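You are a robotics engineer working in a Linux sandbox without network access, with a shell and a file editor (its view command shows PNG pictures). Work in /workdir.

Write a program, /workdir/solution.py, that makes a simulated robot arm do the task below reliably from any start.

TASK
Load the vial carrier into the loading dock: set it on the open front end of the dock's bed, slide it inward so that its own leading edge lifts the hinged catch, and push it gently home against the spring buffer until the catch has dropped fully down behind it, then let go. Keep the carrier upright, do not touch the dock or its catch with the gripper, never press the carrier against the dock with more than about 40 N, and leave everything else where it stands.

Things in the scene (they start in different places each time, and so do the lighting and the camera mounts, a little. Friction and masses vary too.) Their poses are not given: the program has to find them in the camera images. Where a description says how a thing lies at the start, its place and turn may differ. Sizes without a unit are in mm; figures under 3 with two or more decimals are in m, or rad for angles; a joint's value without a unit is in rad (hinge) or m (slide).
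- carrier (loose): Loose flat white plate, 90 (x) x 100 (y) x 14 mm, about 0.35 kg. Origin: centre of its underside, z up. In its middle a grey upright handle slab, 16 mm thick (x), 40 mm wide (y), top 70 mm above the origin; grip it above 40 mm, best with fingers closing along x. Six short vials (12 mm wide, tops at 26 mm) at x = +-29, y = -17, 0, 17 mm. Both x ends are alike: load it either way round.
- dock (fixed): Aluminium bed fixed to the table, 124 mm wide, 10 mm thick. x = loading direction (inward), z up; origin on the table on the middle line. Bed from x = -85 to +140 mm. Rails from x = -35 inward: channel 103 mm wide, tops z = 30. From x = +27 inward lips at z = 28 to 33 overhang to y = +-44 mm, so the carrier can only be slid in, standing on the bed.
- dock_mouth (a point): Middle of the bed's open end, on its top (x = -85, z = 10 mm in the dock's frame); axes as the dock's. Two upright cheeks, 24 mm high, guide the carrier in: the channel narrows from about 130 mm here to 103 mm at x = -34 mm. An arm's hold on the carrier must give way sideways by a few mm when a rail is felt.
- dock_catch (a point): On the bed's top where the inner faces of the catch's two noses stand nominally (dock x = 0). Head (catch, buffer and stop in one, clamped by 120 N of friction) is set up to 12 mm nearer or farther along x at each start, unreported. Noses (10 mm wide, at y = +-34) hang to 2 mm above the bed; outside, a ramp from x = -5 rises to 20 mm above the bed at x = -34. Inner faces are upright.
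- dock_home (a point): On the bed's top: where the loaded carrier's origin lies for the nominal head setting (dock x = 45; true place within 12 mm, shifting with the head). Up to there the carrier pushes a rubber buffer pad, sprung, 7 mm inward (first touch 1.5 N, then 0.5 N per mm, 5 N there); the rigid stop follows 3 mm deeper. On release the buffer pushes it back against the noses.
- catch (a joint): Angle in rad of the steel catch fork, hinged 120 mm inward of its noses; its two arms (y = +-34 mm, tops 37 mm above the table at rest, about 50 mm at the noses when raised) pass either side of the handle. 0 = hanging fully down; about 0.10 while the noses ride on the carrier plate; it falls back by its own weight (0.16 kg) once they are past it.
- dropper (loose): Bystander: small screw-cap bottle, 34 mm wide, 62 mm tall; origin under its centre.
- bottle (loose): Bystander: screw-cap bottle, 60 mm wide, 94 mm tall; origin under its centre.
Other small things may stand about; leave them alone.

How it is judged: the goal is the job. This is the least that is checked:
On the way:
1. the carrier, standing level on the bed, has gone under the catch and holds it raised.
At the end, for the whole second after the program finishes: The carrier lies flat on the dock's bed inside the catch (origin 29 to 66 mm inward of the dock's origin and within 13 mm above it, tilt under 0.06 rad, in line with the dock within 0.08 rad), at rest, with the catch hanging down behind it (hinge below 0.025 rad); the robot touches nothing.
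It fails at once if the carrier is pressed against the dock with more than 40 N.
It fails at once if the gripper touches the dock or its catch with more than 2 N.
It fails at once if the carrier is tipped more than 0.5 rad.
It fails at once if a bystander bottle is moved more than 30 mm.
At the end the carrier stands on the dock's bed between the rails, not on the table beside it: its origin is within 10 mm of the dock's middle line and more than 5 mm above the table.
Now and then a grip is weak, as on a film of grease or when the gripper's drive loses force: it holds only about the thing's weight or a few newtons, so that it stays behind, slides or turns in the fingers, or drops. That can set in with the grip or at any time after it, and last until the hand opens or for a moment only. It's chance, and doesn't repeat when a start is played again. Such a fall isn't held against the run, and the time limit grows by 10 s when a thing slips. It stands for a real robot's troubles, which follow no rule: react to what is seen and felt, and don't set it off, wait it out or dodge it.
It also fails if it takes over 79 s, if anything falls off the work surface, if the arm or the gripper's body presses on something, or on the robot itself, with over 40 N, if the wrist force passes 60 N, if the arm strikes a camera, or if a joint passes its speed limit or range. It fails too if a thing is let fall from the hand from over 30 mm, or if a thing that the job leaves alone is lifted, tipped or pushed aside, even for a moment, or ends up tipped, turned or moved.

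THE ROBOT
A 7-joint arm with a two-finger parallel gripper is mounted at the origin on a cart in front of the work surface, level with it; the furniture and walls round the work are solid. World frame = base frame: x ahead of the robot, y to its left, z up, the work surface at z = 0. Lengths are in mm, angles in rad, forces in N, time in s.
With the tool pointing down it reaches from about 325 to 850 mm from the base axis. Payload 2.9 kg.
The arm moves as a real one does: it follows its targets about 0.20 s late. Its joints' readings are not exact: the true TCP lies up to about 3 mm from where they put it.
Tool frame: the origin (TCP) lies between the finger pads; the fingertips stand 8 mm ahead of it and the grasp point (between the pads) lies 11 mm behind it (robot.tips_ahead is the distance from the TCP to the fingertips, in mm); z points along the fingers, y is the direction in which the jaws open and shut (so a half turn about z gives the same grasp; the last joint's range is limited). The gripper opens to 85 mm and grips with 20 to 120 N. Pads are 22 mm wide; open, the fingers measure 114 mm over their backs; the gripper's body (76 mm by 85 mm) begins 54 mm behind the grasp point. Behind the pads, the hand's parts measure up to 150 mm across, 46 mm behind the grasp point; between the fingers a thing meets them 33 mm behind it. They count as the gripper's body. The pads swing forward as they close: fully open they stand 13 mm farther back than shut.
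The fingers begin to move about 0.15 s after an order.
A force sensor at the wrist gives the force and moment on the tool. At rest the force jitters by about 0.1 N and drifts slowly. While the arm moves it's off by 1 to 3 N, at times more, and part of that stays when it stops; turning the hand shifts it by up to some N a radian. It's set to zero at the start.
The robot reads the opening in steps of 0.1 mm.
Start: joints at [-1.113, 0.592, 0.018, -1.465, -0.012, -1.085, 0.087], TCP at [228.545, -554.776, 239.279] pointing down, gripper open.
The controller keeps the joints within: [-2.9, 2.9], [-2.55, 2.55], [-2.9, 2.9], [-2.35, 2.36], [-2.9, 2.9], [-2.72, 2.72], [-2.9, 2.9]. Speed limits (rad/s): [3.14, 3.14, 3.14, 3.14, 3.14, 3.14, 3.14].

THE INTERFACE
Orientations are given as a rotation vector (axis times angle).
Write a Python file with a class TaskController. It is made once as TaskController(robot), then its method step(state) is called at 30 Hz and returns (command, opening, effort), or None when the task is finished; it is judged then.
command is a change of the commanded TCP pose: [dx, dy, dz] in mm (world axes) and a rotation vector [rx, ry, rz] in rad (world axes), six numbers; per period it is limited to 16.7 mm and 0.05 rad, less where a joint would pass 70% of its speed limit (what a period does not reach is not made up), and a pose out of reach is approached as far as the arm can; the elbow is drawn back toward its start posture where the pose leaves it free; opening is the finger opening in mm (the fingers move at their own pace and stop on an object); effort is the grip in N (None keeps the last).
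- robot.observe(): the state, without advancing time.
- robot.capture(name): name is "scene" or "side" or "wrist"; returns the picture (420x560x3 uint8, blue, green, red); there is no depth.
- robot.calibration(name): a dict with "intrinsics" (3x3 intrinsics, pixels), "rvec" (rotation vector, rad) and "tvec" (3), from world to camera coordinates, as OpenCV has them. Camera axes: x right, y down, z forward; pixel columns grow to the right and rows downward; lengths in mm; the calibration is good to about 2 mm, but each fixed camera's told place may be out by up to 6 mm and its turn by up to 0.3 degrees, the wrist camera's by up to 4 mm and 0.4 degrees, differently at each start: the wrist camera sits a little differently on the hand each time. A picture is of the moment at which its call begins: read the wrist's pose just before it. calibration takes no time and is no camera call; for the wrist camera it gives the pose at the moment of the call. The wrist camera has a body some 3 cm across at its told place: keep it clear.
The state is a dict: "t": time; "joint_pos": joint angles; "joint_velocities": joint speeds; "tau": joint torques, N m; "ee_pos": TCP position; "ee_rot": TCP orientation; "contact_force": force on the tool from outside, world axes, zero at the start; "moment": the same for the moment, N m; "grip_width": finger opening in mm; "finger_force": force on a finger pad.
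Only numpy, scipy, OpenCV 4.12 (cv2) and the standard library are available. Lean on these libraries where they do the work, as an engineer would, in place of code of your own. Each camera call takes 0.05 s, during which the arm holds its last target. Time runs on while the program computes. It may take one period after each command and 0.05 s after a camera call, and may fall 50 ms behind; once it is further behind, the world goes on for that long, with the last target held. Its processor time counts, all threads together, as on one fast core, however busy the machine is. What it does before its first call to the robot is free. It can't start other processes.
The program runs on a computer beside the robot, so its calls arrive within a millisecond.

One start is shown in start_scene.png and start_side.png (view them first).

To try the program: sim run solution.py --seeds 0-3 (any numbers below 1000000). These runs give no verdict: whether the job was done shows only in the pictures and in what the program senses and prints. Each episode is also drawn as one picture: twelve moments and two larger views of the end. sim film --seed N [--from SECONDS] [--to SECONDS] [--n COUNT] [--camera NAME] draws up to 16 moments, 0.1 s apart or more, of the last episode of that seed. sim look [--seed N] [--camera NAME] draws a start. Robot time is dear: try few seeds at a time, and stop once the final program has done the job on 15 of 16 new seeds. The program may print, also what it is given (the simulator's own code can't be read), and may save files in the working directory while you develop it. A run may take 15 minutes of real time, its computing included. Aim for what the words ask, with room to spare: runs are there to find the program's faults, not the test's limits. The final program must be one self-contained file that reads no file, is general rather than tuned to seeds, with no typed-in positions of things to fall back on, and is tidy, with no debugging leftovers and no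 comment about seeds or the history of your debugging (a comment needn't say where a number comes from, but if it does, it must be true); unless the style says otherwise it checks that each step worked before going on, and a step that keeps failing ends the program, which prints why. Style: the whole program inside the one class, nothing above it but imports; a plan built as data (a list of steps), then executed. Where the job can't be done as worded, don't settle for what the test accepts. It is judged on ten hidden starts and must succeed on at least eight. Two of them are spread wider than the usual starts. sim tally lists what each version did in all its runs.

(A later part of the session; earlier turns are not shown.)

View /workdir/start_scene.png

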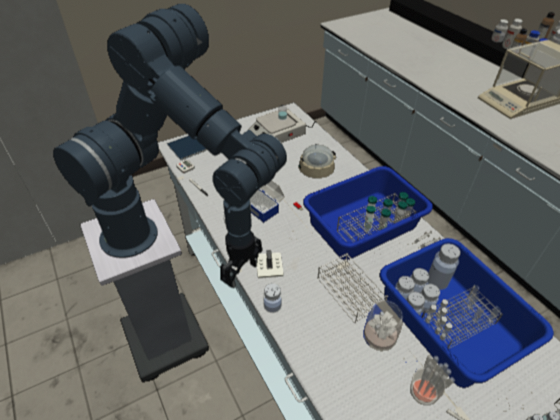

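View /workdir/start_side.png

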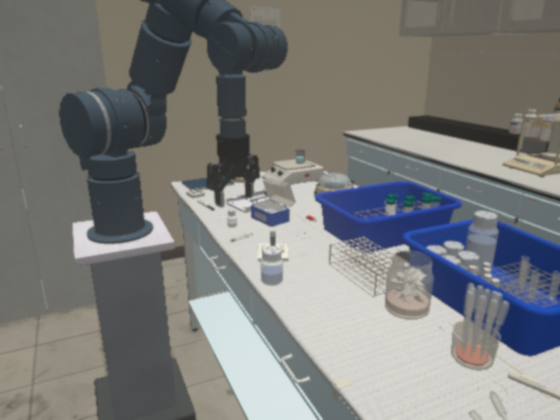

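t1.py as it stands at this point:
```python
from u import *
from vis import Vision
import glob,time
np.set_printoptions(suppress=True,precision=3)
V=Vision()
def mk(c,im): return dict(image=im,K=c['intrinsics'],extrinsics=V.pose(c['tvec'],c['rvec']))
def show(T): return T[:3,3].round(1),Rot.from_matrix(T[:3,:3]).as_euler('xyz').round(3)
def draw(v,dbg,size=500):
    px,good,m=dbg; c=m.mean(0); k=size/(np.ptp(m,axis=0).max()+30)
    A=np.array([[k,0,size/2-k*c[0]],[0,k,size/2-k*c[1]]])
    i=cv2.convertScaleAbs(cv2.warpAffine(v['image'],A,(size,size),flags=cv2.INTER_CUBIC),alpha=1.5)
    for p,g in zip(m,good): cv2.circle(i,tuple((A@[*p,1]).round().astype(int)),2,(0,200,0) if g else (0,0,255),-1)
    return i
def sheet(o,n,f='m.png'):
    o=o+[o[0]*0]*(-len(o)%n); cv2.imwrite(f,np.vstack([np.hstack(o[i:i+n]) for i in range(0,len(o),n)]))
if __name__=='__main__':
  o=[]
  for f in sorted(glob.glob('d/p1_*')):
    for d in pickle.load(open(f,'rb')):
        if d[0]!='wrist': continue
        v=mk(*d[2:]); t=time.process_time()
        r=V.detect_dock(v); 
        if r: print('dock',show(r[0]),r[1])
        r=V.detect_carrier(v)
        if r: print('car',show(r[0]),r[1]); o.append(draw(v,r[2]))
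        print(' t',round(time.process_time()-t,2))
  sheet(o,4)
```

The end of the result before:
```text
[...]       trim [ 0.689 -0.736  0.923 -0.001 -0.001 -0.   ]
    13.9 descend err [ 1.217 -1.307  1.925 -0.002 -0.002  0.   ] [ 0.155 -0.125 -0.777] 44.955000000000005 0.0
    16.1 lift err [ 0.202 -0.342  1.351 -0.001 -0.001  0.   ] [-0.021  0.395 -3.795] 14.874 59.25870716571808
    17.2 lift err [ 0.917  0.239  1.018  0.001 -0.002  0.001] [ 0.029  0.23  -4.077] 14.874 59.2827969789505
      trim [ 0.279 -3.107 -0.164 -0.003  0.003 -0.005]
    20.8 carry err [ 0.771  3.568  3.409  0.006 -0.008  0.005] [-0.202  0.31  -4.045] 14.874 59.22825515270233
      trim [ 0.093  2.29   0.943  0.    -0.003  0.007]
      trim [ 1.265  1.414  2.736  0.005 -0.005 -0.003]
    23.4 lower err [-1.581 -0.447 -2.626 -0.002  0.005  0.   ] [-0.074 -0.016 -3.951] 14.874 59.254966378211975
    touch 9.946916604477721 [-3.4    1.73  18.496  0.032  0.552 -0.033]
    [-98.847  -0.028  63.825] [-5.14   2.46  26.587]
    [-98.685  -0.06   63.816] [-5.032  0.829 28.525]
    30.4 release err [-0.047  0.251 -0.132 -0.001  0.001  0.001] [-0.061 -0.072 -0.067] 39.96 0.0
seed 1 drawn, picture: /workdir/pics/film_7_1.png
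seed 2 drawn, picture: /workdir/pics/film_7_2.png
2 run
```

```bash
cd /workdir; sim film --seed 1 --from 16.5 --to 20.3 --n 12 --camera wrist; cat > t2.py <<'E'
from t1 import *
import sys
Vs,L,D=pickle.load(open(sorted(glob.glob('d/p2_*'))[-1],'rb'))
o=[]
for v in Vs[2:]:
    i=cv2.convertScaleAbs(v['image'],alpha=1.5); cv2.putText(i,v['tag'],(5,20),0,.7,(0,0,255),2); o.append(i)
sheet(o,4)
Di=np.linalg.inv(D)
for tag,s,c in L:
    if tag in('touch','slide','home'): print(tag,round(s['t'],2),V.apply(Di,s['ee_pos']),D[:3,:3].T@s['contact_force'],D[:3,:3].T@s['moment'],c[:3])
E
python3 t2.py
```

View /workdir/pics/film_7_1.png

View /workdir/m.png

```text
picture: /workdir/pics/part_0_1.png
touch 23.41 [-100.512    0.695   72.539] [-0.07  -0.028 -3.951] [0.008 0.015 0.003] [ 0.     0.    -0.133]
touch 23.49 [-100.536    0.71    72.479] [-0.183 -0.295 -3.79 ] [0.009 0.01  0.001] [ 0.     0.    -0.133]
touch 23.52 [-100.509    0.699   72.489] [-0.24  -0.315 -3.796] [0.01  0.018 0.002] [ 0.     0.    -0.133]
touch 23.56 [-100.503    0.724   72.51 ] [-0.009 -0.359 -3.832] [0.006 0.012 0.003] [ 0.     0.    -0.133]
touch 23.59 [-100.47     0.736   72.51 ] [ 0.128 -0.14  -3.699] [0.01  0.013 0.006] [ 0.     0.    -0.133]
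touch 23.62 [-100.447    0.745   72.479] [-0.064 -0.15  -3.861] [ 0.009  0.01  -0.001] [ 0.     0.    -0.133]
touch 23.66 [-100.404    0.784   72.453] [-0.157 -0.237 -3.936] [0.019 0.013 0.003] [ 0.     0.    -0.133]
touch 23.69 [-100.393    0.765   72.38 ] [-0.173 -0.247 -3.706] [0.008 0.011 0.002] [ 0.     0.    -0.133]
touch 23.73 [-100.406    0.813   72.275] [-0.216 -0.263 -3.865] [0.008 0.008 0.   ] [ 0.     0.    -0.133]
touch 23.76 [-100.396    0.791   72.185] [-0.19  -0.003 -3.837] [0.007 0.009 0.002] [ 0.     0.    -0.133]
touch 23.79 [-100.403    0.819   72.102] [-0.214 -0.103 -3.606] [0.007 0.017 0.008] [ 0.     0.    -0.133]
touch 23.82 [-100.385    0.835   72.01 ] [-0.177 -0.357 -3.855] [0.008 0.016 0.006] [ 0.     0.    -0.133]
touch 23.86 [-100.345    0.854   71.93 ] [-0.133 -0.296 -3.742] [0.006 0.015 0.002] [ 0.     0.    -0.133]
touch 23.89 [-100.334    0.837   71.849] [-0.12  -0.223 -3.717] [ 0.011  0.02  -0.004] [ 0.     0.    -0.133]
touch 23.93 [-100.298    0.887   71.769] [-0.31  -0.435 -3.894] [ 0.013  0.017 -0.003] [ 0.     0.    -0.133]
touch 23.96 [-100.288    0.881   71.674] [-0.087 -0.336 -3.821] [0.009 0.019 0.002] [ 0.     0.    -0.133]
touch 23.99 [-100.245    0.903   71.607] [-0.262 -0.289 -3.907] [0.011 0.015 0.001] [ 0.     0.    -0.133]
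touch 24.02 [-100.238    0.924   71.509] [-0.36  -0.287 -3.91 ] [0.011 0.018 0.002] [ 0.     0.    -0.133]
touch 24.06 [-100.24     0.929   71.411] [-0.124 -0.277 -3.757] [0.008 0.019 0.002] [ 0.     0.    -0.133]
touch 24.09 [-100.196    0.967   71.341] [-0.181 -0.031 -3.839] [0.01  0.02  0.004] [ 0.     0.    -0.133]
touch 24.12 [-100.15     0.992   71.26 ] [ 0.166 -0.056 -3.637] [ 0.01   0.012 -0.005] [ 0.     0.    -0.133]
touch 24.16 [-100.128    1.003   71.177] [-0.094 -0.112 -3.715] [0.016 0.015 0.004] [ 0.     0.    -0.133]
touch 24.19 [-100.097    1.037   71.106] [ 0.076 -0.308 -3.627] [0.006 0.014 0.004] [ 0.     0.    -0.133]
touch 24.23 [-100.071    1.053   71.021] [-0.004 -0.289 -3.64 ] [0.002 0.013 0.005] [ 0.     0.    -0.133]
touch 24.26 [-100.027    1.071   70.948] [ 0.017 -0.2   -3.934] [ 0.007  0.021 -0.   ] [ 0.     0.    -0.133]
touch 24.29 [-100.022    1.103   70.858] [-0.221 -0.072 -3.843] [0.007 0.019 0.006] [ 0.     0.    -0.133]
touch 24.32 [-99.997   1.121  70.788] [-0.148 -0.146 -3.744] [0.006 0.015 0.004] [ 0.     0.    -0.133]
touch 24.36 [-99.968   1.158  70.717] [-0.144 -0.118 -3.835] [0.004 0.015 0.001] [ 0.     0.    -0.133]
touch 24.39 [-99.917   1.182  70.644] [-0.062 -0.256 -3.845] [0.011 0.02  0.001] [ 0.     0.    -0.133]
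touch 24.43 [-99.886   1.188  70.57 ] [-0.193 -0.255 -3.775] [0.004 0.015 0.004] [ 0.     0.    -0.133]
touch 24.46 [-99.879   1.22   70.49 ] [ 0.076 -0.22  -3.707] [ 0.008  0.019 -0.001] [ 0.     0.    -0.133]
touch 24.49 [-99.842   1.216  70.422] [ 0.102 -0.326 -3.61 ] [0.009 0.012 0.003] [ 0.     0.    -0.133]
touch 24.52 [-99.783   1.266  70.356] [-0.1   -0.405 -3.828] [0.01  0.016 0.01 ] [ 0.     0.    -0.133]
touch 24.56 [-99.758   1.301  70.283] [ 0.121 -0.313 -3.684] [0.011 0.024 0.005] [ 0.     0.    -0.133]
touch 24.59 [-99.73    1.292  70.21 ] [ 0.127 -0.254 -3.807] [0.009 0.018 0.006] [ 0.     0.    -0.133]
touch 24.62 [-99.719   1.329  70.143] [ 0.087 -0.194 -3.776] [0.013 0.013 0.004] [ 0.     0.    -0.133]
touch 24.66 [-99.669   1.366  70.072] [ 0.018 -0.278 -3.708] [0.01  0.012 0.006] [ 0.     0.    -0.133]
touch 24.69 [-99.633   1.378  70.001] [-0.045 -0.43  -3.889] [0.006 0.02  0.005] [ 0.     0.    -0.133]
touch 24.73 [-99.603   1.415  69.941] [-0.071 -0.317 -3.943] [0.008 0.023 0.004] [ 0.     0.    -0.133]
touch 24.76 [-99.562   1.44   69.871] [-0.092 -0.243 -3.941] [0.007 0.021 0.004] [ 0.     0.    -0.133]
touch 24.79 [-99.534   1.449  69.797] [-0.023 -0.302 -3.87 ] [0.011 0.022 0.004] [ 0.     0.    -0.133]
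touch 24.82 [-99.499   1.509  69.73 ] [-0.178 -0.153 -3.805] [0.006 0.017 0.008] [ 0.     0.    -0.133]
touch 24.86 [-99.483   1.499  69.662] [-0.165 -0.308 -3.744] [0.007 0.019 0.004] [ 0.     0.    -0.133]
touch 24.89 [-99.428   1.571  69.605] [ 0.088 -0.293 -3.875] [0.006 0.019 0.008] [ 0.     0.    -0.133]
touch 24.93 [-99.397   1.573  69.549] [-0.066 -0.13  -3.847] [0.007 0.025 0.009] [ 0.     0.    -0.133]
touch 24.96 [-99.351   1.607  69.477] [-0.021 -0.037 -3.956] [0.007 0.025 0.007] [ 0.     0.    -0.133]
touch 24.99 [-99.294   1.597  69.359] [-0.067  0.206 -3.578] [0.01  0.003 0.001] [ 0.     0.    -0.133]
touch 25.02 [-99.36    1.546  69.003] [ 0.016  0.266 -3.948] [ 0.018 -0.007  0.007] [ 0.     0.    -0.133]
touch 25.06 [-99.569   1.407  68.493] [-0.289 -0.159 -3.973] [0.014 0.006 0.008] [ 0.     0.    -0.133]
touch 25.09 [-99.83    1.249  67.987] [-0.236 -0.752 -4.324] [-0.004  0.029 -0.001] [ 0.     0.    -0.133]
touch 25.12 [-100.067    1.099   67.526] [-0.225  0.106 -4.024] [-0.     0.028  0.002] [ 0.     0.    -0.133]
touch 25.16 [-100.186    1.018   67.173] [-0.058  0.007 -3.981] [ 0.01   0.021 -0.002] [ 0.     0.    -0.133]
touch 25.19 [-100.284    0.939   66.822] [ 0.169 -0.017 -4.281] [ 0.005  0.019 -0.002] [ 0.     0.    -0.133]
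touch 25.23 [-100.358    0.866   66.529] [-0.204 -0.038 -4.102] [0.008 0.024 0.007] [ 0.     0.    -0.133]
touch 25.26 [-100.391    0.825   66.316] [ 0.076 -0.261 -4.11 ] [0.008 0.009 0.003] [ 0.     0.    -0.133]
touch 25.29 [-100.398    0.816   66.13 ] [-0.122 -0.103 -4.234] [0.003 0.015 0.005] [ 0.     0.    -0.133]
touch 25.32 [-100.394    0.807   65.973] [-0.238 -0.216 -4.236] [0.005 0.006 0.007] [ 0.     0.    -0.133]
touch 25.36 [-100.372    0.806   65.846] [-0.316 -0.257 -4.095] [0.012 0.012 0.004] [ 0.     0.    -0.133]
touch 25.39 [-100.399    0.796   65.708] [-0.129 -0.098 -4.073] [0.01  0.014 0.001] [ 0.     0.    -0.133]
touch 25.43 [-100.374    0.813   65.589] [-0.124 -0.2   -3.974] [0.016 0.013 0.008] [ 0.     0.    -0.133]
touch 25.46 [-100.375    0.828   65.474] [-0.196 -0.249 -3.94 ] [0.008 0.012 0.003] [ 0.     0.    -0.133]
touch 25.49 [-100.359    0.85    65.351] [-0.342 -0.394 -3.744] [0.006 0.01  0.001] [ 0.     0.    -0.133]
touch 25.52 [-100.353    0.809   65.206] [-0.224 -0.178 -3.672] [0.015 0.009 0.003] [ 0.     0.    -0.133]
touch 25.56 [-100.379    0.826   65.064] [-0.107 -0.464 -3.719] [0.008 0.01  0.004] [ 0.     0.    -0.133]
touch 25.59 [-100.374    0.814   64.939] [-0.272 -0.205 -3.754] [0.006 0.008 0.002] [ 0.     0.    -0.133]
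touch 25.62 [-100.376    0.816   64.793] [-0.242 -0.085 -3.833] [0.013 0.013 0.001] [ 0.     0.    -0.133]
touch 25.66 [-100.398    0.812   64.657] [-0.082 -0.225 -3.521] [0.018 0.015 0.003] [ 0.     0.    -0.133]
touch 25.69 [-100.38     0.809   64.508] [-0.068 -0.29  -3.546] [0.014 0.008 0.005] [ 0.     0.    -0.133]
touch 25.73 [-100.412    0.804   64.362] [-0.217 -0.263 -3.679] [0.014 0.011 0.006] [ 0.     0.    -0.133]
touch 25.76 [-100.406    0.799   64.228] [ 0.183 -0.333 -3.794] [0.009 0.015 0.003] [ 0.     0.    -0.133]
touch 25.79 [-100.391    0.802   64.122] [-0.578 -0.006 -2.018] [-0.013  0.036  0.001] [ 0.     0.    -0.133]
touch 25.82 [-100.333    0.828   64.065] [-0.772  0.069 -0.755] [-0.06   0.083 -0.014] [0. 0. 0.]
touch 25.86 [-100.29     0.849   64.018] [-0.671  0.134  0.395] [-0.071  0.1   -0.01 ] [0. 0. 0.]
touch 25.89 [-100.222    0.843   63.963] [-0.963  0.486  2.074] [-0.092  0.136 -0.032] [0. 0. 0.]
touch 25.93 [-100.182    0.884   63.918] [-1.186  0.517  4.114] [-0.13   0.197 -0.027] [0. 0. 0.]
touch 25.96 [-100.133    0.869   63.914] [-1.601  0.519  5.574] [-0.132  0.234 -0.03 ] [0. 0. 0.]
touch 25.99 [-100.124    0.865   63.887] [-1.916  0.45   7.083] [-0.137  0.299 -0.031] [0. 0. 0.]
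touch 26.02 [-100.117    0.89    63.879] [-2.194  0.63   8.313] [-0.134  0.337 -0.026] [0. 0. 0.]
touch 26.06 [-100.13     0.852   63.874] [-2.423  0.823  9.038] [-0.124  0.366 -0.029] [0. 0. 0.]
touch 26.09 [-100.139    0.887   63.863] [-2.633  0.568 10.134] [-0.113  0.403 -0.031] [0. 0. 0.]
touch 26.12 [-100.112    0.882   63.868] [-2.763  0.71  10.532] [-0.107  0.426 -0.026] [0. 0. 0.]
touch 26.16 [-100.131    0.866   63.861] [-2.986  0.844 11.292] [-0.096  0.45  -0.026] [0. 0. 0.]
touch 26.19 [-100.123    0.891   63.856] [-2.953  0.836 12.015] [-0.091  0.479 -0.03 ] [0. 0. 0.]
touch 26.23 [-100.124    0.863   63.857] [-3.259  0.937 12.744] [-0.078  0.498 -0.028] [0. 0. 0.]
touch 26.26 [-100.134    0.882   63.857] [-3.229  0.973 13.297] [-0.067  0.525 -0.032] [0. 0. 0.]
touch 26.29 [-100.127    0.883   63.851] [-3.476  1.04  13.905] [-0.062  0.543 -0.032] [0. 0. 0.]
slide 26.32 [-100.124    0.878   63.86 ] [-3.704  1.133 14.545] [-0.049  0.564 -0.029] [ 0.658 -0.107  0.145]
slide 26.41 [-100.124    0.86    63.845] [-3.873  1.117 15.969] [-0.028  0.604 -0.034] [ 0.658 -0.107  0.159]
slide 26.44 [-100.118    0.882   63.845] [-3.921  1.207 16.355] [-0.024  0.626 -0.038] [ 0.658 -0.107  0.163]
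slide 26.48 [-100.14     0.878   63.836] [-4.083  1.234 16.878] [-0.003  0.683 -0.035] [ 0.658 -0.107  0.168]
home 26.51 [-100.115    0.881   63.857] [-4.788  1.866 17.793] [ 0.098  0.799 -0.037] [0. 0. 0.]
home 26.54 [-99.977   0.779  63.836] [-3.954  1.222 16.596] [ 0.025  0.59  -0.015] [0. 0. 0.]
home 26.57 [-99.726   0.679  63.844] [-3.696  1.602 16.698] [ 0.081  0.589 -0.002] [0. 0. 0.]
home 26.61 [-99.47    0.497  63.843] [-3.118  2.326 16.575] [0.173 0.458 0.008] [0. 0. 0.]
home 26.64 [-99.289   0.344  63.839] [-3.05   2.162 16.724] [0.208 0.451 0.01 ] [0. 0. 0.]
home 26.68 [-99.164   0.254  63.844] [-3.257  2.449 17.07 ] [0.244 0.455 0.013] [0. 0. 0.]
home 26.71 [-99.077   0.15   63.84 ] [-3.456  2.499 17.36 ] [0.262 0.465 0.011] [0. 0. 0.]
home 26.74 [-99.019   0.109  63.835] [-3.514  2.338 18.062] [0.27  0.49  0.012] [0. 0. 0.]
home 26.77 [-98.966   0.042  63.835] [-3.585  2.512 18.427] [0.281 0.514 0.013] [0. 0. 0.]
home 26.81 [-98.888  -0.002  63.836] [-3.787  2.133 18.818] [0.27  0.476 0.024] [0. 0. 0.]
home 26.84 [-98.869  -0.008  63.838] [-3.787  2.378 18.999] [0.291 0.547 0.011] [0. 0. 0.]
home 26.88 [-98.859  -0.053  63.84 ] [-3.987  2.426 19.366] [0.284 0.556 0.   ] [0. 0. 0.]
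home 26.91 [-98.853  -0.029  63.832] [-4.174  2.515 20.226] [ 0.289  0.603 -0.008] [0. 0. 0.]
home 26.94 [-98.855  -0.048  63.823] [-4.532  2.52  20.363] [ 0.302  0.647 -0.01 ] [0. 0. 0.]
home 26.98 [-98.856  -0.038  63.826] [-4.71   2.399 20.89 ] [0.294 0.687 0.027] [0. 0. 0.]
home 27.01 [-98.832  -0.029  63.836] [-4.747  2.617 21.401] [0.289 0.714 0.008] [0. 0. 0.]
home 27.04 [-98.84   -0.056  63.817] [-4.964  2.601 21.864] [ 0.301  0.762 -0.004] [0. 0. 0.]
home 27.07 [-98.847  -0.056  63.817] [-5.084  2.523 22.257] [ 0.297  0.784 -0.007] [0. 0. 0.]
home 27.11 [-98.847  -0.028  63.825] [-5.211  2.432 22.635] [ 0.298  0.819 -0.019] [-0.197  0.032  0.   ]
home 27.19 [-98.833  -0.044  63.814] [-5.454  2.485 23.619] [0.292 0.893 0.007] [-0.197  0.032  0.   ]
home 27.23 [-98.824  -0.032  63.816] [-5.437  2.417 23.941] [0.295 0.919 0.   ] [-0.197  0.032  0.   ]
home 27.26 [-98.822  -0.029  63.829] [-5.888  2.571 24.348] [ 0.28   0.932 -0.007] [-0.197  0.032  0.   ]
home 27.29 [-98.827  -0.015  63.823] [-5.734  2.331 24.471] [ 0.247  0.927 -0.015] [-0.197  0.032  0.   ]
home 27.32 [-98.83   -0.033  63.816] [-5.838  2.037 24.472] [0.224 0.92  0.029] [-0.197  0.032  0.   ]
home 27.36 [-98.821  -0.029  63.825] [-5.705  2.266 24.399] [0.216 0.927 0.023] [-0.197  0.032  0.   ]
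home 27.39 [-98.824  -0.031  63.819] [-5.917  2.119 24.462] [0.216 0.933 0.016] [-0.197  0.032  0.   ]
home 27.43 [-98.84   -0.035  63.819] [-5.79   1.994 24.652] [0.193 0.921 0.018] [-0.197  0.032  0.   ]
home 27.46 [-98.831  -0.037  63.823] [-5.791  1.905 24.781] [0.18  0.92  0.014] [-0.197  0.032  0.   ]
home 27.49 [-98.764  -0.035  63.828] [-4.692  1.55  23.618] [0.096 0.766 0.023] [0. 0. 0.]
home 27.52 [-98.753  -0.049  63.822] [-5.365  1.568 24.319] [0.135 0.846 0.027] [0. 0. 0.]
home 27.56 [-98.745  -0.047  63.828] [-5.299  1.469 23.755] [0.14  0.794 0.012] [0. 0. 0.]
home 27.59 [-98.752  -0.041  63.807] [-5.171  1.409 23.999] [0.084 0.763 0.013] [0. 0. 0.]
home 27.62 [-98.727  -0.042  63.831] [-5.236  1.695 24.044] [0.155 0.82  0.023] [0. 0. 0.]
home 27.66 [-98.704  -0.06   63.817] [-4.774  1.494 23.619] [0.119 0.717 0.023] [0. 0. 0.]
home 27.69 [-98.703  -0.059  63.814] [-4.966  1.516 23.824] [0.09  0.736 0.03 ] [0. 0. 0.]
home 27.73 [-98.719  -0.066  63.812] [-4.93   1.536 23.522] [0.112 0.718 0.033] [0. 0. 0.]
home 27.76 [-98.71   -0.063  63.817] [-4.825  1.519 23.685] [0.079 0.708 0.027] [0. 0. 0.]
home 27.79 [-98.691  -0.047  63.827] [-4.795  1.565 23.606] [0.104 0.719 0.025] [0. 0. 0.]
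home 27.82 [-98.716  -0.061  63.816] [-4.919  1.66  23.677] [0.102 0.723 0.034] [0. 0. 0.]
home 27.86 [-98.725  -0.07   63.817] [-4.765  1.586 23.575] [0.085 0.713 0.07 ] [0. 0. 0.]
home 27.89 [-98.704  -0.056  63.829] [-4.737  1.478 23.656] [0.09  0.712 0.072] [0. 0. 0.]
home 27.93 [-98.69   -0.068  63.817] [-4.5    1.482 23.012] [0.077 0.675 0.031] [0. 0. 0.]
home 27.96 [-98.69   -0.065  63.812] [-4.693  1.587 23.323] [0.083 0.705 0.039] [0. 0. 0.]
home 27.99 [-98.696  -0.064  63.817] [-4.695  1.638 23.231] [0.081 0.668 0.038] [0. 0. 0.]
home 28.02 [-98.7    -0.061  63.806] [-4.612  1.441 23.417] [0.07  0.663 0.041] [0. 0. 0.]
home 28.06 [-98.672  -0.093  63.815] [-5.154  2.073 23.256] [0.252 0.783 0.041] [0. 0. 0.]
```

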